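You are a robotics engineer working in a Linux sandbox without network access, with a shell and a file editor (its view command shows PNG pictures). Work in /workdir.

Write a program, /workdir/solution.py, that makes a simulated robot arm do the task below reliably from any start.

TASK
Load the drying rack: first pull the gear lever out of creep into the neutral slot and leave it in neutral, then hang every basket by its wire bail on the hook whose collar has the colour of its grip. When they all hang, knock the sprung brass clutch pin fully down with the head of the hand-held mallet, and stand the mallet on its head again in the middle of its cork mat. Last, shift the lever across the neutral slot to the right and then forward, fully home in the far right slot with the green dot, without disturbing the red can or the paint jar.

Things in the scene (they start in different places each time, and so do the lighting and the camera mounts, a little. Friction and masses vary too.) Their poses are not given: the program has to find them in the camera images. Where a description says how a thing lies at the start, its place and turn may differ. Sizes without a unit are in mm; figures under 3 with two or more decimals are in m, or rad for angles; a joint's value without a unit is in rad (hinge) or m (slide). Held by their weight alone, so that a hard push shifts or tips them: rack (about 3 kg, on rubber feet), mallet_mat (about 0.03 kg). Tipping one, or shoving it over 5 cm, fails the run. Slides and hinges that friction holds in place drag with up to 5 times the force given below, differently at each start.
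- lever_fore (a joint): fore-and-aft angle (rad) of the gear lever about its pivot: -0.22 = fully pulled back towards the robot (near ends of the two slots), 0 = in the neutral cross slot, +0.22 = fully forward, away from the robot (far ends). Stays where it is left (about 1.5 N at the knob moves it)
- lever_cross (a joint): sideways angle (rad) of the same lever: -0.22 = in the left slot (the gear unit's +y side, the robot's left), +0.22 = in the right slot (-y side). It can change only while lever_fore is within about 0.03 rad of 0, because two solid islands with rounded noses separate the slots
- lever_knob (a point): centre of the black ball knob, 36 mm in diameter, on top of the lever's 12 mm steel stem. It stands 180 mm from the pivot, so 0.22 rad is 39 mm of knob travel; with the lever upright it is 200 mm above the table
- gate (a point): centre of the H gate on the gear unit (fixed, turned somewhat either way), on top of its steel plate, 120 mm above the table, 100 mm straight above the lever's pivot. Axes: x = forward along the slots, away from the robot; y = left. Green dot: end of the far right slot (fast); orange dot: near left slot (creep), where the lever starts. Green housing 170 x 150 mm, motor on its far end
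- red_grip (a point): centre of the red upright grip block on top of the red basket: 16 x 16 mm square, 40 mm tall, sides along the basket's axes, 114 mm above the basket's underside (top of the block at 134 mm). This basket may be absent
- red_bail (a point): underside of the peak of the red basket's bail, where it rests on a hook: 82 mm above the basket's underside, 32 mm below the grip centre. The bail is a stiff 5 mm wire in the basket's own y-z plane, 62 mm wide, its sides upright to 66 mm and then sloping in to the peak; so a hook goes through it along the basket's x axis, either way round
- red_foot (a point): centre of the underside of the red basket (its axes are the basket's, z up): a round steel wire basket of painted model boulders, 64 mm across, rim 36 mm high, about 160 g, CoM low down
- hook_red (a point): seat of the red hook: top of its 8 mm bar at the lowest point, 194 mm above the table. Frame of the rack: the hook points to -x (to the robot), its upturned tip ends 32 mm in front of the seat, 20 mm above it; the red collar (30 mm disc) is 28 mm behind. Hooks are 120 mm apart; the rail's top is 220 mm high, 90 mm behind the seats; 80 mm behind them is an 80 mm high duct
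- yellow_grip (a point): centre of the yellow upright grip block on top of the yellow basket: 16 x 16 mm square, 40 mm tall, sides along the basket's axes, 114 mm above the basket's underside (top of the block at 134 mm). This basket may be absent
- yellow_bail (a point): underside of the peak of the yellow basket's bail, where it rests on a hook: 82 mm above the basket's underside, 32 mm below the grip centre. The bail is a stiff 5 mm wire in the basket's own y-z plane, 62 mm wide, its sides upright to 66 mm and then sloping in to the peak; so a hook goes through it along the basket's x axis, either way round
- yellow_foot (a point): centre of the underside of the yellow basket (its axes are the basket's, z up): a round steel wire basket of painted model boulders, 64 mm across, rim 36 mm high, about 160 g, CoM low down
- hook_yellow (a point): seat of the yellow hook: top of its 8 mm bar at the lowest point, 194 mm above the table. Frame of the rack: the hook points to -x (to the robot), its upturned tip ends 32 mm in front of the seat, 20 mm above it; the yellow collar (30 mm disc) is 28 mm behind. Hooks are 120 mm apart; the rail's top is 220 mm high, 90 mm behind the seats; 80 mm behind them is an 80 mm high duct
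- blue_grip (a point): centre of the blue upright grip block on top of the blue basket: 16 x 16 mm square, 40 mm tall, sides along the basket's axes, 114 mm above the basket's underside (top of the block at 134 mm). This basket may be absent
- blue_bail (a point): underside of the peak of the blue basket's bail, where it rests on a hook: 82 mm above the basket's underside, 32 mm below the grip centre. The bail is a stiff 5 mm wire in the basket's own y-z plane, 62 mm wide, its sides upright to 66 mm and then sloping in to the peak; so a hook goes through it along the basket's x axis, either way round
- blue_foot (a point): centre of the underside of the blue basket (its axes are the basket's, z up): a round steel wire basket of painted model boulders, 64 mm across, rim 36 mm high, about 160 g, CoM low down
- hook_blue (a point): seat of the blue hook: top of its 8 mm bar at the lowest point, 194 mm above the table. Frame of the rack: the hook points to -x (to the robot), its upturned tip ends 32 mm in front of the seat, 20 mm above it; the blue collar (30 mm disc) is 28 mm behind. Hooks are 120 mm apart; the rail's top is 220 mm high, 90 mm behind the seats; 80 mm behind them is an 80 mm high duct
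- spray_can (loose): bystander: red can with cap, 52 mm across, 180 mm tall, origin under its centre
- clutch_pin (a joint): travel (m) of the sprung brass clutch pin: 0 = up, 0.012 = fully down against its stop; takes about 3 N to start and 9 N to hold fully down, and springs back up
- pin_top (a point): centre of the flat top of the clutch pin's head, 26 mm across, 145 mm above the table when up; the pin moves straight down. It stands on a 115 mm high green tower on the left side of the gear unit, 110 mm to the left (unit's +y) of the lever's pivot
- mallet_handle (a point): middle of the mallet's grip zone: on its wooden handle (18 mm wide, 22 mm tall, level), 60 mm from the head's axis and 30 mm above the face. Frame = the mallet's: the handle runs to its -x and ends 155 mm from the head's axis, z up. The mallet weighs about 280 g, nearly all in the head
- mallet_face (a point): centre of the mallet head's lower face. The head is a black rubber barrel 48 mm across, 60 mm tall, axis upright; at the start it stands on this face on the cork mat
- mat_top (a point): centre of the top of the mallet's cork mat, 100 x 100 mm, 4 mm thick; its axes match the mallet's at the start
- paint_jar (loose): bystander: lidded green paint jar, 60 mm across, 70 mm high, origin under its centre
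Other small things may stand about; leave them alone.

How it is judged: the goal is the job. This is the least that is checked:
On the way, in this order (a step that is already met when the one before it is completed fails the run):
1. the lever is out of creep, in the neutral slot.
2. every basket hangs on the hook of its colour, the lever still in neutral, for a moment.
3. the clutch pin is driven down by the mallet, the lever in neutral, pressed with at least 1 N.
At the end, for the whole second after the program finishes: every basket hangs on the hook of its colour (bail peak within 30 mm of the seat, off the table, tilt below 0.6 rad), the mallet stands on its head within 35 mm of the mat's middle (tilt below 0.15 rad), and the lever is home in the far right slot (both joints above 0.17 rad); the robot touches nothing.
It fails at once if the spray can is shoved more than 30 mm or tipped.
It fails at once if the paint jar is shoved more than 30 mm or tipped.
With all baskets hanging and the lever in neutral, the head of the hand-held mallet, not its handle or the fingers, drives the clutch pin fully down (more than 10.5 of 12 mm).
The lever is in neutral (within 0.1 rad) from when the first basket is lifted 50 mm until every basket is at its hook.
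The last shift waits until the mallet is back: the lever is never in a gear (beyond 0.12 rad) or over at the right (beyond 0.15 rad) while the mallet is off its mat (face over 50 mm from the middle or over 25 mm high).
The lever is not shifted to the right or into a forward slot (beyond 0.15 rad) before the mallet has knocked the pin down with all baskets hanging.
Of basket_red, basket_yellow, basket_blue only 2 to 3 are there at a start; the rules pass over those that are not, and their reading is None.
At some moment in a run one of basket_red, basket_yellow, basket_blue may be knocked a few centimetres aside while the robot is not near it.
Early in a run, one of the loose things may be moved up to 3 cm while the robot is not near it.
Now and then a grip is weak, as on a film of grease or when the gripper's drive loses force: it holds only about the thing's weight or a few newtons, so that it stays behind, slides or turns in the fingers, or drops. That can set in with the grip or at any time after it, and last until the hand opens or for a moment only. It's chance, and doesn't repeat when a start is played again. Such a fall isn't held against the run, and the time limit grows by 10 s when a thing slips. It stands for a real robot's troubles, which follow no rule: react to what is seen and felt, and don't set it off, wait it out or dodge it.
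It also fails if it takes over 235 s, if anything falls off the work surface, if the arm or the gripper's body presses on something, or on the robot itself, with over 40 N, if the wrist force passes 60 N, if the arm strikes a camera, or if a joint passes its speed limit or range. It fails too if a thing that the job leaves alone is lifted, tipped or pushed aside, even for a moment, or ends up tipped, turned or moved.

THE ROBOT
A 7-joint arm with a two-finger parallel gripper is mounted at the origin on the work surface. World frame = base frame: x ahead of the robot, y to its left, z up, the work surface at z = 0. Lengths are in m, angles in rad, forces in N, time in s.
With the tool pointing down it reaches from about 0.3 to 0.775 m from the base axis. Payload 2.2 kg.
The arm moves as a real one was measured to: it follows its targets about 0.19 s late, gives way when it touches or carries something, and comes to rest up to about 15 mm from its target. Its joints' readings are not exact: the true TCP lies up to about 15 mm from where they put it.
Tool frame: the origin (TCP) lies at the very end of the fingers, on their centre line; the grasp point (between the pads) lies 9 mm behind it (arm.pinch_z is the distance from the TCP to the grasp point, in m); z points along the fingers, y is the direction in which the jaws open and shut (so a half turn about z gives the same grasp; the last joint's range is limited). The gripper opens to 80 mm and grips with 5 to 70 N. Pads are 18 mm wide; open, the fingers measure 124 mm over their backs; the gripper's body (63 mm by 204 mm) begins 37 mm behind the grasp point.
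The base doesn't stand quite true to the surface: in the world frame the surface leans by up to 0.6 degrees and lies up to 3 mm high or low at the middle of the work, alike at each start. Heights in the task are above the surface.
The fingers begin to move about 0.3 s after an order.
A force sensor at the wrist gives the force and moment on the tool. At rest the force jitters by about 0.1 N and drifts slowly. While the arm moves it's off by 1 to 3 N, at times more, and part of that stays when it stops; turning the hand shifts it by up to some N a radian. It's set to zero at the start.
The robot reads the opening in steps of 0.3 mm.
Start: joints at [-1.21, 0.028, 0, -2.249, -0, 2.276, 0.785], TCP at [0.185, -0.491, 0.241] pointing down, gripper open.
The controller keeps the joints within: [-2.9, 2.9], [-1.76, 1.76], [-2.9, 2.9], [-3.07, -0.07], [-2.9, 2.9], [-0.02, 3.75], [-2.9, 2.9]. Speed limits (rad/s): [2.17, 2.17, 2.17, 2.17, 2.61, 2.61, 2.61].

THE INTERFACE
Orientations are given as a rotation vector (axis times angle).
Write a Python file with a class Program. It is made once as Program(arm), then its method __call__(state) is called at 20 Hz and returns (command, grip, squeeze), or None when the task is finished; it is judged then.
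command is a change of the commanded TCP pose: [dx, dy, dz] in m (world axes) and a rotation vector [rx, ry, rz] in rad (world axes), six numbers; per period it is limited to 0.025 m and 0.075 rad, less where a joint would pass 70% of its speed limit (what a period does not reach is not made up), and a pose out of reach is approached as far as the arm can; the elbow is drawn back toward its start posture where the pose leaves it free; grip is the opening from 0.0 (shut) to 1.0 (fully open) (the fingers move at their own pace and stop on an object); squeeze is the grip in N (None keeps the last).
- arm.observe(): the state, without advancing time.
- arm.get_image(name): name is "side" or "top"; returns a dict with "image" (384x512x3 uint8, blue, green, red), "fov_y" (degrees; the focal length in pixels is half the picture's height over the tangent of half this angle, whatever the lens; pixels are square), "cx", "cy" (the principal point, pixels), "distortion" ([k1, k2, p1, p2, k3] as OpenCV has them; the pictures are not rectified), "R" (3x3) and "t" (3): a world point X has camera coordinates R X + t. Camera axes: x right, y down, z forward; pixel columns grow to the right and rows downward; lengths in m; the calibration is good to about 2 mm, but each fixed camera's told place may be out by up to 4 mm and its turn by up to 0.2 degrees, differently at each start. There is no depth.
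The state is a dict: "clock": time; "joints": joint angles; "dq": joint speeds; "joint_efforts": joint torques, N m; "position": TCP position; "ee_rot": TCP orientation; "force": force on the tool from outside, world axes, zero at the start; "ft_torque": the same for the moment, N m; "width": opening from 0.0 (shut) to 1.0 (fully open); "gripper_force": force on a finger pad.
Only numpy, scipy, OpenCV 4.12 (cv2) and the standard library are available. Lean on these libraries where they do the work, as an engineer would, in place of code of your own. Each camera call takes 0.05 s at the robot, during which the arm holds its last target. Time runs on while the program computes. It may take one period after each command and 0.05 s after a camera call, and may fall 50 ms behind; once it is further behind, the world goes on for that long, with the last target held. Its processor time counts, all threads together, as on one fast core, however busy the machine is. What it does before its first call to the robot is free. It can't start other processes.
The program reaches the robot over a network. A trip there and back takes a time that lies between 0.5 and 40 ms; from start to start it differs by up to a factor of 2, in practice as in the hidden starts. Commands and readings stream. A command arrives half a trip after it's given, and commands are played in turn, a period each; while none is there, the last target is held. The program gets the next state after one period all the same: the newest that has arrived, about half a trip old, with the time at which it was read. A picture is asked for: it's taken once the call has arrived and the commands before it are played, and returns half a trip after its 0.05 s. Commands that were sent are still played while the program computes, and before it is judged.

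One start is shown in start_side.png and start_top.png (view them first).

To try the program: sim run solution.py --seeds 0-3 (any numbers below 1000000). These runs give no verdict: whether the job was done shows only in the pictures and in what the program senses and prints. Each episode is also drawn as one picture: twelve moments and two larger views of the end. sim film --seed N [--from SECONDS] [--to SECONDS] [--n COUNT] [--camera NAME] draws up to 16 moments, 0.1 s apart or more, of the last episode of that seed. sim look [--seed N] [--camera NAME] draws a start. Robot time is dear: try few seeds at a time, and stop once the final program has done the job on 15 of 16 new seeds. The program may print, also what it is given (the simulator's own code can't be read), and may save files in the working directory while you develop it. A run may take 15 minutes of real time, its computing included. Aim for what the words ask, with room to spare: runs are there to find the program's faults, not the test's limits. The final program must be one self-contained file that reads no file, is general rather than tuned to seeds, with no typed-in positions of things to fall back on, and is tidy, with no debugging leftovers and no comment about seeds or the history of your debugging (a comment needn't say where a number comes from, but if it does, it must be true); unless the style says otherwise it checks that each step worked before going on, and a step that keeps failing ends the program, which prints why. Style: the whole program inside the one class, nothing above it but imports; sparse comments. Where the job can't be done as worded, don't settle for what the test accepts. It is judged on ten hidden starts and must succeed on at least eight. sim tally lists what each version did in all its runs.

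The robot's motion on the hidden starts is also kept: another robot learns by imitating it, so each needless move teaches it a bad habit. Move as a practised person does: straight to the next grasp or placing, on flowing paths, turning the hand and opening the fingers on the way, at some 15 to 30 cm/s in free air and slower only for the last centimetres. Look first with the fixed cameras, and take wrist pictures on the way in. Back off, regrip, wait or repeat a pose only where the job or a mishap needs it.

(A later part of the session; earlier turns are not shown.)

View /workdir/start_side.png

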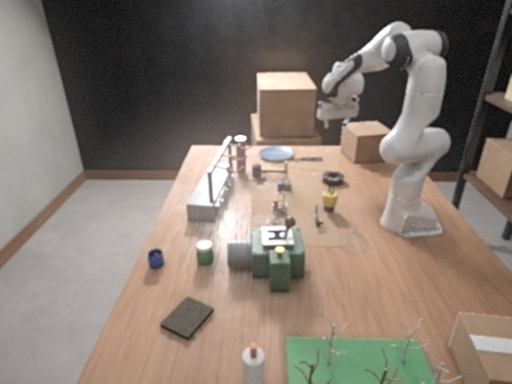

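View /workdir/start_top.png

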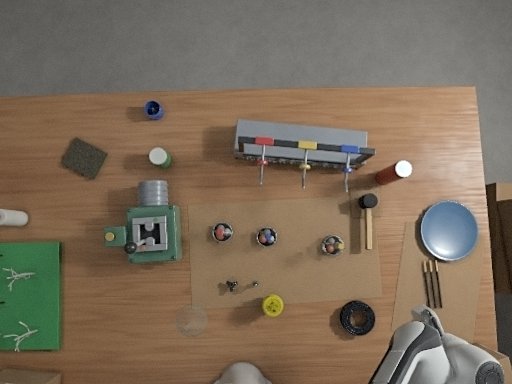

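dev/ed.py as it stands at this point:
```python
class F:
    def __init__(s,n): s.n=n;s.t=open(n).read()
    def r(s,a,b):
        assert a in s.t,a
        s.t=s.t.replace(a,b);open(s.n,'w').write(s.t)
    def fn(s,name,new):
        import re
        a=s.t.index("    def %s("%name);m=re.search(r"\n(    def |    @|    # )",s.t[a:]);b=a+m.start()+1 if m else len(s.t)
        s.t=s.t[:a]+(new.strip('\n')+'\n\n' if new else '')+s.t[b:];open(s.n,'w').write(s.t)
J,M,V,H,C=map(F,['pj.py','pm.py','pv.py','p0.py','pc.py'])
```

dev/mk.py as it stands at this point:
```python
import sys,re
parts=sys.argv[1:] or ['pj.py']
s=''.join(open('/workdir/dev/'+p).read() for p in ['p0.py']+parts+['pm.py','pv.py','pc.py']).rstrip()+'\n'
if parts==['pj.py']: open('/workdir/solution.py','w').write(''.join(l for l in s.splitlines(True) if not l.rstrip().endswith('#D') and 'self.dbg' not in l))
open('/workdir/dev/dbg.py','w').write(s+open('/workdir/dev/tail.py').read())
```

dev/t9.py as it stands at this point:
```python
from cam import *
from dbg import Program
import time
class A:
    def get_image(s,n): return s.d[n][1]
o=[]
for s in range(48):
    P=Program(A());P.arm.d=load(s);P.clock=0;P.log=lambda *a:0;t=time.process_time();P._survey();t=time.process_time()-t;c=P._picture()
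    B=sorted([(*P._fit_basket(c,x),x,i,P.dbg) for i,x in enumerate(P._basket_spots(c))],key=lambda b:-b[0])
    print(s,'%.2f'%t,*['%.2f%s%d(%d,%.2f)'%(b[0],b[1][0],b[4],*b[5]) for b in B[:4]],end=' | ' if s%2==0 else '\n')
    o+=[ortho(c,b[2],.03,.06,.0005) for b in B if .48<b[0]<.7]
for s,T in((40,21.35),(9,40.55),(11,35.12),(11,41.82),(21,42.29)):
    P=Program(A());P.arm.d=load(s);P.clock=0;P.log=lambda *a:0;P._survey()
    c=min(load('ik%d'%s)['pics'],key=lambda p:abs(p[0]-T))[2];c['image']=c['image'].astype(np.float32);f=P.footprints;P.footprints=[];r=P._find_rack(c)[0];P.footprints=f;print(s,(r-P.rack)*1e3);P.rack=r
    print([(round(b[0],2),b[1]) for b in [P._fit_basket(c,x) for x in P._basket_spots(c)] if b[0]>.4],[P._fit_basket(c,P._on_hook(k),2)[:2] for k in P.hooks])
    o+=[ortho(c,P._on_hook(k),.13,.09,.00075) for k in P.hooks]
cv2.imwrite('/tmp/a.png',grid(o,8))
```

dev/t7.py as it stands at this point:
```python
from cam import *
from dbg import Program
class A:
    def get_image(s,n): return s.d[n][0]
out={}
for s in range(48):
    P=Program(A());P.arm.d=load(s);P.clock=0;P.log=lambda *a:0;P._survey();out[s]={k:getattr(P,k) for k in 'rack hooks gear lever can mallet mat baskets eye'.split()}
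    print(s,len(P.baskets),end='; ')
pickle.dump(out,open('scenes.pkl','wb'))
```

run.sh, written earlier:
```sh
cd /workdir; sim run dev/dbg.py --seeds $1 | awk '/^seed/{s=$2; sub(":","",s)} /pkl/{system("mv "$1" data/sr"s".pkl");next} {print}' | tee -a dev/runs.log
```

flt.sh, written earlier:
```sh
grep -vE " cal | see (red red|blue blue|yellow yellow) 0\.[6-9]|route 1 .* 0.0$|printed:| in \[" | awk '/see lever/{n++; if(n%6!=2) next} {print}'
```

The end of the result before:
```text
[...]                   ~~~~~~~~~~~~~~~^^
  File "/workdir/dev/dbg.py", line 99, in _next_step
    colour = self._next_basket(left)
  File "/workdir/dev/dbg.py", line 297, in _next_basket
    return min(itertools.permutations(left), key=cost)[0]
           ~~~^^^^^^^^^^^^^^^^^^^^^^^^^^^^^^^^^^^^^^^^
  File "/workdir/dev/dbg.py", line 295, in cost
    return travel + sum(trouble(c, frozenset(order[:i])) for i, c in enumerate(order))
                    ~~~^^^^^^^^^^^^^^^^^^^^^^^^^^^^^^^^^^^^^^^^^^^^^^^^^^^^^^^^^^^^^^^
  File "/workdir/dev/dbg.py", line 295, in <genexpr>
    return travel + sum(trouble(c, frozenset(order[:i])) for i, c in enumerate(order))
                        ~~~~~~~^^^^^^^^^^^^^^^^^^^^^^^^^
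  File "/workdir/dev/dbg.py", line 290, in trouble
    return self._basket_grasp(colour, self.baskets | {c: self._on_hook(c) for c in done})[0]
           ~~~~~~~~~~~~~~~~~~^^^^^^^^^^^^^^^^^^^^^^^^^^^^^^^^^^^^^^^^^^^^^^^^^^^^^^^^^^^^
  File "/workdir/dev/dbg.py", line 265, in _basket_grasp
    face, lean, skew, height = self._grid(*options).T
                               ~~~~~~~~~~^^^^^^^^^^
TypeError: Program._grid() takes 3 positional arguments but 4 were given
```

```bash
cd /workdir/dev; export OMP_NUM_THREADS=1; python3 - <<'E'
from ed import *
V.r("def _grid(xs, ys, zs):","def _grid(*axes):");V.r("itertools.product(xs, ys, zs)","itertools.product(*axes)")
V.r('''        h, s, _ = self._contents(cam, place)
''','''        beside = self._hsv(cam, self._at(place, [self._grid(*[(-.022, 0, .022)] * 2, (.134,))]))
        h, s, _ = self._contents(cam, place)
''')
V.r("(s > .3)) > .35)\n        self.dbg","(s > .3)) > .35, self._painted(colour, *beside).sum() > 3)\n        self.dbg")
V.r('"blue": (228, 25, .25)','"blue": (224, 29, .25)')
E
python3 mk.py; python3 t9.py | grep -oE "0\.(4[5-9]|[56][0-9])[rby][0-9]+" | sort | tr '\n' ' '; echo;  python3 t7.py >/dev/null; python3 dry.py
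```

```text
0.66y5 0.69r1 
0 len 7.2 dq 0.05 q4 -2.94 q5 0.3 q6 2.76 q7 1.9  G[17 f0 l0.00 s-0.15 h118] G[37] G[6 f0 l0.22 s-0.60 h118]
1 len 6.7 dq 0.04 q4 -2.79 q5 0.2 q6 2.72 q7 1.6  G[37] G[37] G[15 f0 l0.11 s0.00 h118]
2 len 7.3 dq 0.04 q4 -2.98 q5 0.4 q6 2.80 q7 2.0  G[37] G[37] G[11 f0 l0.22 s0.00 h118]
3 len 7.5 dq 0.18 q4 -2.97 q5 0.6 q6 3.67 q7 2.0  G[18 f0 l0.66 s-0.30 h118] G[37]
4 len 6.6 dq 0.12 q4 -2.85 q5 0.3 q6 3.83 q7 1.7  G[16 f0 l0.77 s-0.30 h118] G[13 f0 l0.11 s-0.45 h118]
5 len 8.0 dq 0.05 q4 -2.91 q5 0.3 q6 3.57 q7 1.9  G[14 f0 l0.66 s0.30 h110] G[37] G[37]
6 len 8.1 dq 0.05 q4 -2.90 q5 0.5 q6 2.86 q7 2.0  G[23 f0 l0.22 s-0.30 h118] R(10,4) G[37] G[23 f0 l0.11 s0.00 h118]
7 len 7.7 dq 0.04 q4 -2.94 q5 0.3 q6 2.82 q7 2.2  G[37] G[37] G[18 f0 l0.22 s0.00 h118]
8 len 8.3 dq 0.04 q4 -2.82 q5 0.3 q6 2.87 q7 1.8  G[26] G[14 f0 l0.11 s0.15 h118] G[14 f0 l0.11 s0.45 h118]
9 len 7.3 dq 0.29 q4 -2.77 q5 2.6 q6 3.17 q7 2.1  G[15 f0 l0.77 s-0.30 h118] G[25 f-2 l0.00 s0.00 h118]
10 len 6.9 dq 0.04 q4 -2.78 q5 0.2 q6 2.70 q7 1.5  G[37] G[36] G[37]
11 len 5.8 dq 0.05 q4 -2.76 q5 0.3 q6 3.33 q7 2.0  G[37] G[19 f0 l0.44 s-0.45 h118]
12 len 6.1 dq 0.05 q4 -2.78 q5 0.2 q6 2.70 q7 1.7  G[37] G[37]
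13 len 7.5 dq 0.04 q4 -2.97 q5 0.4 q6 2.69 q7 2.0  G[37] G[15]
14 len 6.3 dq 0.04 q4 -2.99 q5 0.3 q6 2.82 q7 1.8  G[37] G[37] R(1,5)
15 len 6.7 dq 0.10 q4 -2.73 q5 1.2 q6 3.05 q7 1.8  G[13 f0 l0.44 s-0.30 h118] G[37]
16 len 6.4 dq 0.04 q4 -2.72 q5 0.2 q6 2.57 q7 1.6  G[32] G[37]
17 len 6.9 dq 0.04 q4 -2.75 q5 0.2 q6 2.71 q7 1.5  G[37] G[37] G[19]
18 len 7.5 dq 0.04 q4 -2.90 q5 0.3 q6 2.68 q7 1.6  G[37] G[37] G[37]
19 len 7.4 dq 0.04 q4 -2.86 q5 0.3 q6 2.69 q7 1.8  G[37] G[17] G[37]
20 len 6.3 dq 0.04 q4 -2.79 q5 0.2 q6 2.72 q7 1.5  G[23 f0 l0.11 s0.00 h118] G[37]
21 len 8.2 dq 0.18 q4 -2.84 q5 0.4 q6 3.52 q7 2.0  G[19 f0 l0.22 s-0.45 h118] G[20 f0 l0.55 s-0.15 h118] G[28] R(-17,6)
22 len 7.2 dq 0.04 q4 -2.91 q5 0.3 q6 2.68 q7 2.0  G[37] G[19 f0 l0.11 s0.00 h118] G[37]
23 len 6.7 dq 0.06 q4 -2.94 q5 0.3 q6 3.28 q7 1.9  G[14 f0 l0.44 s-0.15 h118] G[33]
24 len 7.7 dq 0.04 q4 -2.92 q5 0.3 q6 2.67 q7 2.0  G[37] G[35] G[37]
25 len 6.7 dq 0.04 q4 -2.88 q5 0.3 q6 2.69 q7 1.4  G[37] G[37] G[37]
26 len 6.0 dq 0.05 q4 -2.88 q5 0.3 q6 3.04 q7 1.7  G[11 f0 l0.33 s-0.30 h118] G[37]
27 len 8.2 dq 0.04 q4 -2.74 q5 0.2 q6 2.63 q7 1.6  G[37] G[37] G[37]
28 len 6.1 dq 0.04 q4 -2.77 q5 0.2 q6 2.73 q7 1.6  G[37] G[37]
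29 len 6.9 dq 0.05 q4 -2.91 q5 0.3 q6 2.83 q7 1.8  G[37] G[14 f0 l0.22 s-0.45 h118] G[37]
30 len 6.4 dq 0.04 q4 -2.84 q5 0.3 q6 2.69 q7 1.9  G[19 f0 l0.11 s-0.15 h118] G[16 f0 l0.11 s-0.15 h118]
31 len 7.4 dq 0.07 q4 -2.79 q5 0.3 q6 3.06 q7 1.7  G[13 f0 l0.33 s0.30 h118] G[37] G[37]
32 len 6.5 dq 0.03 q4 -2.87 q5 0.3 q6 2.70 q7 1.8  G[26] G[37]
33 len 6.3 dq 0.04 q4 -2.98 q5 0.3 q6 2.63 q7 1.9  G[37] G[37]
34 len 5.9 dq 0.04 q4 -2.72 q5 0.2 q6 2.67 q7 1.4  G[36] G[37]
35 len 6.7 dq 0.04 q4 -2.90 q5 0.3 q6 2.55 q7 1.5  G[27] G[37]
36 len 7.7 dq 0.04 q4 -2.81 q5 0.2 q6 2.71 q7 1.7  G[37] G[37] G[37]
37 len 6.8 dq 0.19 q4 -2.95 q5 1.0 q6 2.95 q7 2.0  G[37] G[37] G[37]
38 len 6.5 dq 0.03 q4 -2.89 q5 0.3 q6 2.69 q7 1.6  G[37] G[37]
39 len 8.0 dq 0.04 q4 -2.89 q5 0.3 q6 2.71 q7 1.7  G[37] G[21 f0 l0.11 s-0.15 h118] G[37]
40 len 8.6 dq 0.06 q4 -2.92 q5 0.3 q6 3.51 q7 1.8  G[11 f0 l0.55 s-0.30 h118] G[37] G[37]
41 len 6.4 dq 0.05 q4 -2.67 q5 0.4 q6 3.25 q7 1.5  G[33] G[16 f0 l0.44 s0.60 h118]
42 len 7.5 dq 0.04 q4 -2.88 q5 0.3 q6 2.70 q7 1.9  G[37] G[37] G[37]
43 len 7.3 dq 0.04 q4 -2.80 q5 0.3 q6 2.68 q7 1.9  G[37] G[37] G[37]
44 len 7.4 dq 0.04 q4 -2.85 q5 0.3 q6 2.77 q7 1.8  G[37] G[10] G[13 f0 l0.11 s-0.15 h118]
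45 len 6.9 dq 0.04 q4 -2.77 q5 0.2 q6 2.71 q7 1.6  G[23] G[37]
46 len 7.6 dq 0.24 q4 -2.78 q5 2.1 q6 3.14 q7 1.7  G[16 f0 l0.55 s-0.15 h118] R(-0,5) G[15]
47 len 7.4 dq 0.05 q4 -2.86 q5 0.3 q6 2.63 q7 1.7  G[37] G[24] G[37]
```

```bash
cd /workdir/dev; sed -i 's/n%6!=2/1/; s/printed:/printed:|STEP shifting to n|drawn/' flt.sh; time bash run.sh 9,46,3,21 | bash flt.sh; ls -t ../pics | head -4
```

```text
seed 9: stopped at 8.05 s: the program stopped with an error, or used up its computing time (8.05 s, 0.48 s of it while the program computed)
  peaks (forces smoothed over 0.04 s; joint_speed as a share of its limit): {'wrist_N': 7.33, 'joint_speed': 0.34}
    Traceback (most recent call last):
      File "/workdir/dev/dbg.py", line 1114, in __call__
        r=super().__call__(st);s.L.append(np.r_[s.clock,s.target,s.pose,st['force'],st['ft_torque'],s.width,st['gripper_force'],s.trim,st['joints']])
      File "/workdir/dev/dbg.py", line 66, in __call__
        next(self.job)
        ~~~~^^^^^^^^^^
      File "/workdir/dev/dbg.py", line 87, in _job
        yield from action
      File "/workdir/dev/dbg.py", line 308, in _hang
        yield from self._fetch(colour, way_in)
      File "/workdir/dev/dbg.py", line 176, in _fetch
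        if not (yield from self._follow(self._route(way_in, balls), until=moved, most=9)):
                ^^^^^^^^^^^^^^^^^^^^^^^^^^^^^^^^^^^^^^^^^^^^^^^^^^^^^^^^^^^^^^^^^^^^^^^^
      File "/workdir/dev/dbg.py", line 598, in _follow
        if until and until():
                     ~~~~~^^
      File "/workdir/dev/dbg.py", line 161, in moved
        if self.clock - self.looked > .5 and self.clock - self.seen[name] > .9 and self._in_view(place()):
                                                                                   ~~~~~~~~~~~~~^^^^^^^^^
    TypeError: Program._in_view() missing 1 required positional argument: 'radius'
    0.00 scene [-0.22 -0.21] {'red': array([ 0.  , -0.04]), 'blue': array([-0.08,  0.18])}
    5.96 grip knob 34.95 [ 2.08  0.5  -2.4  -8.53  0.33 -9.21] [ 0.44  0.34 -2.62] 20.0
    7.01 lever [ 0.01 -0.21] [-6.74 -0.91  0.3 ]
    7.54 STEP hanging the red basket
    7.54 grasp 14.37 0.0 0.77 -0.3 118.0
    7.54 route 8 [((0.08, 0), 0), ((0, 0), 0)] -0.04 0.0
seed 46: stopped at 7.78 s: the program stopped with an error, or used up its computing time (7.78 s, 0.49 s of it while the program computed)
  peaks (forces smoothed over 0.04 s; joint_speed as a share of its limit): {'wrist_N': 4.47, 'joint_speed': 0.35}
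    Traceback (most recent call last):
      File "/workdir/dev/dbg.py", line 1114, in __call__
        r=super().__call__(st);s.L.append(np.r_[s.clock,s.target,s.pose,st['force'],st['ft_torque'],s.width,st['gripper_force'],s.trim,st['joints']])
      File "/workdir/dev/dbg.py", line 66, in __call__
        next(self.job)
        ~~~~^^^^^^^^^^
      File "/workdir/dev/dbg.py", line 87, in _job
        yield from action
      File "/workdir/dev/dbg.py", line 308, in _hang
        yield from self._fetch(colour, way_in)
      File "/workdir/dev/dbg.py", line 176, in _fetch
        if not (yield from self._follow(self._route(way_in, balls), until=moved, most=9)):
                ^^^^^^^^^^^^^^^^^^^^^^^^^^^^^^^^^^^^^^^^^^^^^^^^^^^^^^^^^^^^^^^^^^^^^^^^
      File "/workdir/dev/dbg.py", line 598, in _follow
        if until and until():
                     ~~~~~^^
      File "/workdir/dev/dbg.py", line 161, in moved
        if self.clock - self.looked > .5 and self.clock - self.seen[name] > .9 and self._in_view(place()):
                                                                                   ~~~~~~~~~~~~~^^^^^^^^^
    TypeError: Program._in_view() missing 1 required positional argument: 'radius'
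    0.00 scene [-0.2  -0.21] {'red': array([-0.09, -0.24]), 'blue': array([-0.02,  0.05])}
    5.83 grip knob 34.95 [ 2.34 -0.25 -1.79 -1.62  1.98 -9.54] [ 0.12 -0.63 -0.23] 20.0
    6.72 lever [ 0.01 -0.2 ] [-3.25 -1.32 -0.27]
    7.27 STEP hanging the blue basket
    7.27 grasp 15.97 0.0 0.55 -0.15 118.0
    7.27 route 34 [((0, 0), 0.17), ((0, 0), 0.08)] -0.0 4.99
seed 3: stopped at 7.69 s: the program stopped with an error, or used up its computing time (7.69 s, 0.49 s of it while the program computed)
  peaks (forces smoothed over 0.04 s; joint_speed as a share of its limit): {'wrist_N': 5.42, 'joint_speed': 0.38}
    Traceback (most recent call last):
      File "/workdir/dev/dbg.py", line 1114, in __call__
        r=super().__call__(st);s.L.append(np.r_[s.clock,s.target,s.pose,st['force'],st['ft_torque'],s.width,st['gripper_force'],s.trim,st['joints']])
      File "/workdir/dev/dbg.py", line 66, in __call__
        next(self.job)
        ~~~~^^^^^^^^^^
      File "/workdir/dev/dbg.py", line 87, in _job
        yield from action
      File "/workdir/dev/dbg.py", line 308, in _hang
        yield from self._fetch(colour, way_in)
      File "/workdir/dev/dbg.py", line 176, in _fetch
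        if not (yield from self._follow(self._route(way_in, balls), until=moved, most=9)):
                ^^^^^^^^^^^^^^^^^^^^^^^^^^^^^^^^^^^^^^^^^^^^^^^^^^^^^^^^^^^^^^^^^^^^^^^^
      File "/workdir/dev/dbg.py", line 598, in _follow
        if until and until():
                     ~~~~~^^
      File "/workdir/dev/dbg.py", line 161, in moved
        if self.clock - self.looked > .5 and self.clock - self.seen[name] > .9 and self._in_view(place()):
                                                                                   ~~~~~~~~~~~~~^^^^^^^^^
    TypeError: Program._in_view() missing 1 required positional argument: 'radius'
    0.00 scene [-0.2  -0.23] {'red': array([-0.13, -0.32]), 'yellow': array([-0.02,  0.06])}
    5.76 grip knob 34.95 [ 2.9   0.01 -2.59 -3.47  1.95 -4.27] [-0.82  0.01 -0.35] 20.0
    6.66 lever [ 0.01 -0.23] [-3.38  1.96 -0.05]
    7.18 STEP hanging the yellow basket
    7.18 grasp 17.84 0.0 0.66 -0.3 118.0
seed 21: stopped at 7.81 s: the program stopped with an error, or used up its computing time (7.81 s, 0.58 s of it while the program computed)
  peaks (forces smoothed over 0.04 s; joint_speed as a share of its limit): {'wrist_N': 5.38, 'joint_speed': 0.36}
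    Traceback (most recent call last):
      File "/workdir/dev/dbg.py", line 1114, in __call__
        r=super().__call__(st);s.L.append(np.r_[s.clock,s.target,s.pose,st['force'],st['ft_torque'],s.width,st['gripper_force'],s.trim,st['joints']])
      File "/workdir/dev/dbg.py", line 66, in __call__
        next(self.job)
        ~~~~^^^^^^^^^^
      File "/workdir/dev/dbg.py", line 87, in _job
        yield from action
      File "/workdir/dev/dbg.py", line 308, in _hang
        yield from self._fetch(colour, way_in)
      File "/workdir/dev/dbg.py", line 176, in _fetch
        if not (yield from self._follow(self._route(way_in, balls), until=moved, most=9)):
                ^^^^^^^^^^^^^^^^^^^^^^^^^^^^^^^^^^^^^^^^^^^^^^^^^^^^^^^^^^^^^^^^^^^^^^^^
      File "/workdir/dev/dbg.py", line 598, in _follow
        if until and until():
                     ~~~~~^^
      File "/workdir/dev/dbg.py", line 161, in moved
        if self.clock - self.looked > .5 and self.clock - self.seen[name] > .9 and self._in_view(place()):
                                                                                   ~~~~~~~~~~~~~^^^^^^^^^
    TypeError: Program._in_view() missing 1 required positional argument: 'radius'
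    0.00 scene [-0.17 -0.2 ] {'yellow': array([ 0.07, -0.32]), 'red': array([-0.03,  0.18]), 'blue': array([-0.03, -0.02])}
    5.79 grip knob 34.95 [  4.27  -0.37  -2.22 -11.93  -0.8   -7.65] [ 0.25 -0.24 -0.04] 20.0
    6.74 lever [ 0.01 -0.2 ] [-3.27  2.96 -0.14]
    7.28 STEP hanging the red basket
    7.28 grasp 19.34 0.0 0.22 -0.45 118.0
4 run
film_73_46.png
film_73_21.png
film_73_9.png
film_73_3.png

real	0m11.127s
user	0m0.034s
sys	0m0.008s
```

```bash
cd /workdir/dev; export OMP_NUM_THREADS=1; python3 - <<'E'
from ed import *
J.r("self._in_view(place())","self._shows(name)")
M.r('''    def _clearance(self, poses, balls, load=None):
        """Gap at each pose between the balls and''','''    def _clearance(self, poses, balls, load=None):
        return self._gaps(poses, balls, load).min(0, initial=1)

    def _gaps(self, poses, balls, load):
        """Gap at each pose between each nearby ball and''')
M.r("gap = np.ones(len(poses))","gap = 1");M.r("(distance - balls[:, 3:]).min(0, initial=1))","distance - balls[:, 3:])")
M.r('''            gap = self._clearance(curve, balls, load)
            wanted = np.minimum(gap[0] + .15 * (along - .03).clip(0), gap[-1] + .15 * (along[::-1] - .03).clip(0))
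            return 20 * (np.minimum(wanted - .004, .024) - gap).clip(0).sum()
''','''            gaps, wanted = self._gaps(curve, balls, load), .024
            for gap, gone in ((gaps[:, :1], along), (gaps[:, -1:], along[::-1])):
                wanted = np.minimum(wanted, np.minimum(gap - .004, .008) + .15 * (gone - .04).clip(0))
            return 20 * (wanted - gaps).max(0, initial=0).sum()
''')
H.r("((0, .029, .014), (.01, .009, .023), 0), ((0, -.029, .014), (.01, .009, .023), 0)","((0, .033, .014), (.01, .01, .023), 0), ((0, -.033, .014), (.01, .01, .023), 0)")
E
python3 mk.py; python3 dry.py | grep "R("; bash run.sh 9 | bash flt.sh
```

```text
0 len 7.2 dq 0.05 q4 -2.94 q5 0.3 q6 2.76 q7 1.9  G[17 f0 l0.00 s-0.15 h118] G[39] G[6 f0 l0.22 s-0.60 h118] R(1,4)
4 len 6.6 dq 0.12 q4 -2.89 q5 0.3 q6 3.83 q7 1.7  G[16 f0 l0.77 s-0.30 h118] G[13 f0 l0.11 s-0.45 h118] R(1,5)
6 len 8.1 dq 0.05 q4 -2.90 q5 0.5 q6 2.86 q7 2.0  G[23 f0 l0.22 s-0.30 h118] R(10,5) G[39] G[23 f0 l0.11 s0.00 h118]
21 len 8.2 dq 0.20 q4 -2.76 q5 0.4 q6 3.52 q7 2.0  G[19 f0 l0.22 s-0.45 h118] G[20 f0 l0.55 s-0.15 h118] G[28] R(-17,6)
22 len 7.3 dq 0.04 q4 -2.91 q5 0.3 q6 2.68 q7 2.0  G[39] G[19 f0 l0.11 s0.00 h118] G[39] R(1,5)
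seed 9: ran (54.07 s, 0.56 s of it while the program computed)
  peaks (forces smoothed over 0.04 s; joint_speed as a share of its limit): {'wrist_N': 18.36, 'joint_speed': 0.51}
    0.00 scene [-0.22 -0.21] {'red': array([ 0.  , -0.04]), 'blue': array([-0.08,  0.18])}
    5.96 grip knob 34.95 [ 2.08  0.5  -2.4  -8.53  0.33 -9.21] [ 0.44  0.34 -2.62] 20.0
    7.01 lever [ 0.01 -0.21] [-6.74 -0.91  0.3 ]
    7.54 STEP hanging the red basket
    7.54 grasp 14.37 0.0 0.77 -0.3 118.0
    7.54 route 8 [((0.08, 0), 0), ((0, 0), 0)] 2.96 0.0
    13.81 grip red 17.85 [  2.95  -1.71   0.93   9.43   1.05 -11.56] [-0.13  0.4  -0.21] 44.74
    18.81 seat [ 0.24 -1.13  1.72 -0.71  4.88 -5.87] [-1.9   0.19  1.29] 17.85
    19.34 STEP hanging the blue basket
    19.34 grasp 25.0 -1.57 0.0 0.0 118.0
    19.34 route 3 [((0.04, 0), 0), ((0, 0), 0)] 11.93 0.0
    22.27 grip blue 15.59 [ 0.87 -0.25  1.57  0.41  0.56 -1.04] [-0.55  0.23  0.4 ] 44.98
    22.27 route 5 [((0.04, 0.04), 0), ((0, 0), 0)] 10.21 1.34
    26.42 seat [ 1.85 -0.55  2.04  1.68  0.77 -4.86] [-0.67  0.73  1.82] 15.59
    27.00 STEP using the mallet
    27.00 grasp [ 36.34  54.91  73.05  51.34  69.89  86.86  66.34  84.87 100.68]
    27.00 route 12 [((0.08, 0.05), 0.17), ((0, 0), 0)] 9.0 0.0
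    31.63 grip mallet 17.6 [ 1.45 -0.29  1.08 -1.11  1.58  1.78] [-1.18  1.38  1.66] 70.0
    31.63 route 41 [((0.08, 0.05), 0), ((0.04, 0), 0)] 1.0 0.0
    36.18 over pin -0.0 [ -1.96  -9.09  11.26 -24.87  13.57  -0.3 ] [ 0.75  0.49 -2.67]
    37.03 pin True 11.97 [-3.15 -0.58 13.01] [-1.18  0.73 -0.29]
    37.03 route 43 [((0.08, 0), 0), ((0.04, 0.04), 0)] -16.97 0.93
    42.38 mat [ 0.55 -0.09  1.14 -2.4  -5.42  3.15] [-2.02  0.9   1.11]
    42.97 STEP shifting into gear
    42.97 route 2 [((0, 0), 0.04), ((0, 0), 0)] 9.0 0.0
    48.47 grip knob 34.95 [ 0.79  1.73 -0.06 -7.45 -1.59 -5.33] [ 0.22  1.03 -0.43] 20.0
    49.67 lever [0.01 0.18] [-5.92  7.28  2.86]
    50.77 lever [0.23 0.21] [-7.94  5.34  0.65]
    Done.
1 run
```

```bash
cd /workdir/dev; sed -i 's/printed:/printed:|route .* [0-2]\\.[0-9]*$|over pin|grasp \\[/' flt.sh; time bash run.sh 46,3,21,0,4,11 | bash flt.sh; ls -t ../pics | head -6
```

```text
seed 46: ran (55.53 s, 0.63 s of it while the program computed)
  peaks (forces smoothed over 0.04 s; joint_speed as a share of its limit): {'wrist_N': 18.89, 'joint_speed': 0.5}
    0.00 scene [-0.2  -0.21] {'red': array([-0.09, -0.24]), 'blue': array([-0.02,  0.05])}
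    5.83 grip knob 34.95 [ 2.37 -0.27 -1.82 -1.62  1.98 -9.47] [ 0.28 -0.5  -0.21] 20.0
    6.73 lever [ 0.01 -0.2 ] [-3.18 -1.4  -0.19]
    7.28 STEP hanging the blue basket
    7.28 grasp 16.01 0.0 0.55 -0.15 118.0
    12.88 grip blue 16.59 [ 2.48 -1.47 -1.39  3.86  2.77 -8.22] [ 0.15 -0.61 -1.14] 44.78
    17.32 seat [ 1.54 -0.22  1.34 -0.63  2.53  4.48] [-0.96 -0.05  1.7 ] 16.59
    17.91 STEP hanging the red basket
    17.91 grasp 15.4 0.0 0.0 0.0 118.0
    21.29 grip red 15.59 [0.05 0.34 0.78 1.38 3.57 0.31] [ 0.11 -0.09 -0.41] 44.96
    25.69 seat [ 2.17 -0.4   0.99  1.22  5.22  2.17] [-0.26 -0.32  1.18] 15.59
    26.27 STEP using the mallet
    30.57 grip mallet 17.6 [ 2.08  0.36  0.6   0.66 -1.61  8.61] [-0.81  0.55  2.24] 69.44
    36.77 pin True 13.93 [-0.47  0.74 14.28] [-0.9   0.58 -0.18]
    43.42 mat [ 0.2  -0.16  0.01 -1.67 -4.95  9.5 ] [-2.01  0.5   2.12]
    44.06 STEP shifting into gear
    49.98 grip knob 34.95 [  1.25   0.55   0.3  -12.72   0.15  -5.46] [ 0.73 -0.31  0.57] 20.0
    51.12 lever [0.02 0.18] [-2.43  7.32  3.46]
    52.23 lever [0.23 0.21] [-4.83  4.27  0.96]
    52.51 see blue blue 0.36 [  4.13   1.89   0.   -64.18]
    Done.
seed 3: ran (53.7 s, 0.59 s of it while the program computed)
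  peaks (forces smoothed over 0.04 s; joint_speed as a share of its limit): {'wrist_N': 17.97, 'joint_speed': 0.51}
    0.00 scene [-0.2  -0.23] {'red': array([-0.13, -0.32]), 'yellow': array([-0.02,  0.06])}
    5.77 grip knob 34.95 [ 2.83 -0.12 -2.62 -3.37  2.03 -4.57] [-1.05  0.06 -0.36] 20.0
    6.67 lever [ 0.01 -0.23] [-3.19  1.56  0.23]
    7.19 STEP hanging the yellow basket
    7.19 grasp 17.76 0.0 0.66 -0.3 118.0
    11.60 grip yellow 18.1 [ 1.62  1.67 -4.79 -1.49  2.34  5.29] [-0.63 -0.13 -1.75] 44.99
    15.05 seat [ 0.82 -0.48  2.03 -0.71  4.18 -1.93] [-1.95 -0.4   0.97] 18.1
    15.57 STEP hanging the red basket
    15.57 grasp 39.18 0.0 0.0 0.0 118.0
    19.10 grip red 15.59 [ 1.34  2.34  0.73  0.18 -3.8   7.29] [-0.06  0.49  0.12] 44.85
    23.45 seat [ 1.52  0.09  1.12 -1.28  6.92  0.29] [-1.85  0.01  1.82] 15.59
    24.03 STEP using the mallet
    28.71 grip mallet 17.6 [ 1.68  0.8   0.05  7.29 -3.65  6.08] [-0.48  0.99  1.81] 69.38
    35.01 pin True 13.87 [-1.65  1.11 14.16] [-0.96  0.79 -0.22]
    41.01 mat [-0.29  0.68 -0.7   6.34 -4.44  5.96] [-1.82  2.31  5.07]
    41.59 STEP shifting into gear
    47.54 grip knob 34.95 [ 3.13  0.8  -0.87 -1.59 -8.62 -4.57] [ 0.12 -1.02  0.34] 20.0
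    48.74 lever [0.01 0.18] [0.75 6.4  1.02]
    50.39 lever [0.22 0.22] [-3.32  2.86  0.28]
    Done.
seed 21: ran (61.23 s, 0.8 s of it while the program computed)
  peaks (forces smoothed over 0.04 s; joint_speed as a share of its limit): {'wrist_N': 17.39, 'joint_speed': 0.54}
    0.00 scene [-0.17 -0.2 ] {'yellow': array([ 0.07, -0.32]), 'red': array([-0.03,  0.18]), 'blue': array([-0.03, -0.02])}
    5.79 grip knob 34.95 [  4.27  -0.37  -2.22 -11.93  -0.8   -7.65] [ 0.25 -0.24 -0.04] 20.0
    6.74 lever [ 0.01 -0.2 ] [-3.27  2.96 -0.14]
    7.28 STEP hanging the red basket
    7.28 grasp 19.34 0.0 0.22 -0.45 118.0
    10.66 grip red 19.11 [-0.41 -0.17  1.41  0.95  1.91 -0.48] [-0.11  0.07  0.37] 45.0
    13.66 seat [ 0.82  0.    1.52 -0.78  2.89 -5.29] [-1.14 -0.68  1.96] 19.11
    14.19 STEP hanging the blue basket
    14.19 grasp 19.34 0.0 0.55 -0.15 118.0
    17.89 grip blue 16.34 [ 0.11 -1.78  0.18  0.77  3.88  0.13] [0.18 0.37 0.14] 44.94
    21.14 seat [ 1.24 -0.22  2.09  1.1   1.28 -0.43] [-0.24 -0.48  1.15] 16.34
    21.73 STEP hanging the yellow basket
    21.73 grasp 27.4 0.0 0.0 0.0 118.0
    25.48 grip yellow 15.59 [ 0.32  0.17  1.4   2.18  3.74 -1.25] [-0.7   0.54  2.19] 44.89
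    30.73 seat [ 0.85 -0.61  1.2   1.91  3.15  0.83] [-1.48 -0.12  0.81] 15.59
    31.31 STEP using the mallet
    35.39 grip mallet 17.6 [ 1.57  0.82  0.85 -4.21 -2.87  7.47] [-0.53  0.89  1.54] 68.25
    41.95 pin True 12.69 [-1.65  1.38 14.8 ] [-0.69  0.97 -0.18]
    48.91 mat [ 0.73  0.22  0.48 -1.36 -6.87  7.12] [-1.18  0.93  1.59]
    49.49 STEP shifting into gear
    55.61 grip knob 34.95 [  2.47   1.51  -0.41 -11.88  -7.17  -0.18] [ 1.24  0.74 -0.08] 20.0
    56.81 lever [0.01 0.18] [1.22 8.05 1.44]
    57.96 lever [0.23 0.22] [-1.83  6.41  0.59]
    Done.
seed 0: ran (82.1 s, 0.68 s of it while the program computed)
  peaks (forces smoothed over 0.04 s; joint_speed as a share of its limit): {'wrist_N': 18.66, 'joint_speed': 0.44}
    0.00 scene [-0.19 -0.2 ] {'blue': array([-0.03, -0.1 ]), 'red': array([-0.08,  0.05]), 'yellow': array([-0.12, -0.06])}
    5.67 grip knob 34.95 [ 2.63  1.07 -1.55 -4.89  6.2   3.22] [-2.05 -1.35  0.61] 20.0
    6.72 lever [ 0.01 -0.2 ] [-6.93 -3.41  0.65]
    7.24 STEP hanging the red basket
    7.24 grasp 16.87 0.0 0.0 -0.15 118.0
    11.69 grip red 16.34 [-1.31  1.68  1.09 -5.53  3.1  -0.26] [-0.31  0.04 -0.1 ] 43.18
    15.69 seat [ 1.8   0.3   1.41  1.1   5.98 -0.07] [-2.11 -0.85  2.45] 16.34
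    16.27 STEP hanging the yellow basket
    16.27 grasp 39.18 0.0 0.0 0.0 118.0
    19.17 grip yellow 15.59 [-1.15  1.34  0.45  3.79  0.46  0.25] [-1.48 -0.52 -0.02] 44.97
    22.32 seat [ 1.49  0.09  1.31 -0.53  6.85  1.78] [-3.15  0.07  2.69] 15.59
    22.90 STEP hanging the blue basket
    22.90 grasp 5.56 0.0 0.22 -0.45 124.0
    26.73 grip blue 19.11 [-1.42  0.18 -0.5   2.9   1.93 -4.28] [-0.52  0.02 -0.35] 44.97
    30.32 seat [ 1.27  0.14  1.2   3.41  4.53 -0.8 ] [-1.79  0.03  2.1 ] 19.11
    30.85 STEP using the mallet
    33.92 grip mallet 17.6 [ 0.57  1.01  0.44 -1.81 -0.46  4.47] [-2.03  0.15  1.37] 69.56
    39.27 pin True 1.41 [ 0.31  0.05 13.63] [-0.96 -0.47 -0.18]
    43.83 mat [-5.03  6.15 16.01  6.17 14.94 -3.33] [-4.69  1.38  6.45]
    44.41 STEP using the mallet
    46.39 see red red 0.47 [ 2.31  1.84  0.   19.57]
    46.89 grip mallet 17.6 [ 0.32  0.66 -0.06 -1.    2.21  3.54] [-2.27  0.56  2.19] 69.98
    52.24 pin True 1.81 [-3.41 -0.64 14.87] [-1.04  0.87 -0.23]
    56.84 mat [-4.89  6.1  11.99  6.37 17.62 -1.84] [-4.77  1.21  4.8 ]
    57.47 STEP using the mallet
    59.99 grip mallet 17.6 [ 0.12  0.72  0.03 -1.28  1.88  3.59] [-2.    0.3   1.41] 69.78
    65.54 pin True 12.93 [-6.41 -0.71 16.21] [-0.94  1.86 -0.2 ]
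    70.74 mat [ 0.51  0.59 -0.45 -3.48 -4.67  5.15] [-4.62  1.74  6.11]
    71.33 STEP shifting into gear
    74.56 mallet moved [-12.53   0.04   0.    -7.78]
    76.48 grip knob 34.95 [ 1.67  0.23  0.81 -3.98  1.   -1.76] [-1.51 -1.63  1.01] 20.0
    77.68 lever [0.01 0.19] [-6.79  2.86  2.65]
    78.78 lever [0.23 0.22] [-8.09 -0.07  0.77]
    Done.
seed 4: ran (59.99 s, 0.73 s of it while the program computed)
  peaks (forces smoothed over 0.04 s; joint_speed as a share of its limit): {'wrist_N': 16.06, 'joint_speed': 0.7}
    0.00 scene [-0.18 -0.21] {'blue': array([0.  , 0.09]), 'yellow': array([-0.09, -0.05])}
    5.25 rack moved [-8.8  16.01  0.   -1.71]
    5.85 grip knob 34.95 [  2.3    0.68  -2.68  -3.54  -2.09 -11.64] [ 0.56 -0.27  0.06] 20.0
    6.70 lever [ 0.01 -0.21] [-1.64 -0.19 -0.01]
    7.23 STEP hanging the blue basket
    7.23 grasp 12.14 0.0 0.77 -0.3 110.0
    12.52 grip blue 18.1 [ 4.27  0.37  9.79 12.89 22.   -9.6 ] [0.56 0.08 0.19] 44.83
    hanging the blue basket: it slipped out of the fingers
    16.15 see blue blue 0.51 [  -2.07   -0.69    0.   3512.11]
    16.15 found blue 0.84 [  -8.39    0.07    0.   5875.36]
    16.15 STEP hanging the blue basket
    16.15 grasp 15.21 0.0 0.77 0.15 118.0
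    20.78 grip blue 16.34 [ 3.91 -0.52  1.97  0.36 -6.7  -6.77] [ 0.78 -0.38  0.39] 44.69
    26.08 seat [ 2.62 -1.05  2.05 -1.64 -1.07  2.85] [-0.78  1.06  3.06] 15.59
    26.67 STEP hanging the yellow basket
    26.67 grasp 14.56 0.0 0.22 -0.45 118.0
    29.40 grip yellow 19.11 [  2.     0.45  -1.17   3.51  -6.72 -13.09] [0.57 0.33 1.86] 44.88
    32.95 seat [ 1.28 -0.18  1.53 -1.19  6.09  1.5 ] [-0.51 -0.7   0.9 ] 19.11
    33.48 STEP using the mallet
    37.10 grip mallet 17.6 [ 2.74 -0.55  1.04  1.67 -2.57 -8.82] [ 1.13 -0.45  0.32] 69.95
    42.85 pin True 13.09 [-2.79 -0.52 13.96] [-0.62  1.32 -0.11]
    48.45 mat [ 1.16  0.05 -0.61 -3.06 -6.27  3.41] [-0.99  1.35  5.49]
    49.08 STEP shifting into gear
    54.45 grip knob 34.95 [  3.14   0.08  -0.66  -6.25  -3.8  -10.76] [ 1.22 -0.5   0.53] 20.0
    55.65 lever [0.01 0.19] [1.18 5.65 1.64]
    56.75 lever [0.23 0.22] [-2.13  3.14  0.22]
    Done.
seed 11: ran (47.74 s, 0.67 s of it while the program computed)
  peaks (forces smoothed over 0.04 s; joint_speed as a share of its limit): {'wrist_N': 16.2, 'joint_speed': 0.44}
    0.00 scene [-0.18 -0.21] {'yellow': array([-0.05,  0.06]), 'blue': array([-0.11,  0.13])}
    5.34 grip knob 34.95 [ 2.98 -1.53 -1.77 -3.75 -2.9  -5.66] [-0.11 -0.43  0.99] 20.0
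    6.34 lever [ 0.01 -0.21] [-5.42  2.4  -0.04]
    6.87 STEP hanging the blue basket
    6.87 grasp 38.12 0.0 0.0 0.0 118.0
    10.07 grip blue 15.59 [-1.47  1.08  0.61  1.01  1.99  0.35] [-0.07  0.28  0.35] 44.79
    13.87 seat [ 0.93 -1.17  2.38 -0.62  7.3  -1.09] [-0.4   0.93  1.03] 15.59
    14.44 STEP hanging the yellow basket
    14.44 grasp 18.01 0.0 0.44 -0.45 118.0
    17.14 mallet moved None
    17.59 grip yellow 18.86 [ 0.38 -0.24  0.18  2.26  2.35 -0.15] [ 0.   -0.14 -0.2 ] 44.99
    20.99 seat [ 0.89 -0.5   1.84 -0.56  1.97 -4.35] [-1.45  0.81  2.16] 18.86
    21.27 mallet moved [  103.09   -54.39     0.   -1132.22]
    21.52 STEP using the mallet
    22.29 mallet moved None
    25.27 grip mallet 17.6 [ 2.47  0.08  1.45 -2.32 -0.88  5.84] [-0.32  0.66  2.19] 69.93
    30.77 pin True 12.39 [-4.12  3.05 15.3 ] [-0.09  1.69 -0.25]
    35.97 mat [ 0.13 -0.47  1.24 -1.22 -2.49  1.91] [-0.93  0.36  0.67]
    36.59 STEP shifting into gear
    41.54 grip knob 34.95 [ 1.94 -1.64  0.32 -3.79 -3.41 -5.42] [-0.55 -1.4   0.49] 20.0
    42.79 lever [0.   0.18] [0.89 5.74 1.44]
    44.44 lever [0.22 0.22] [-4.54  4.97  0.1 ]
    Done.
6 run
film_80_46.png
film_80_21.png
film_80_11.png
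film_80_4.png
film_80_3.png
film_80_0.png

real	2m37.771s
user	0m0.053s
sys	0m0.026s
```

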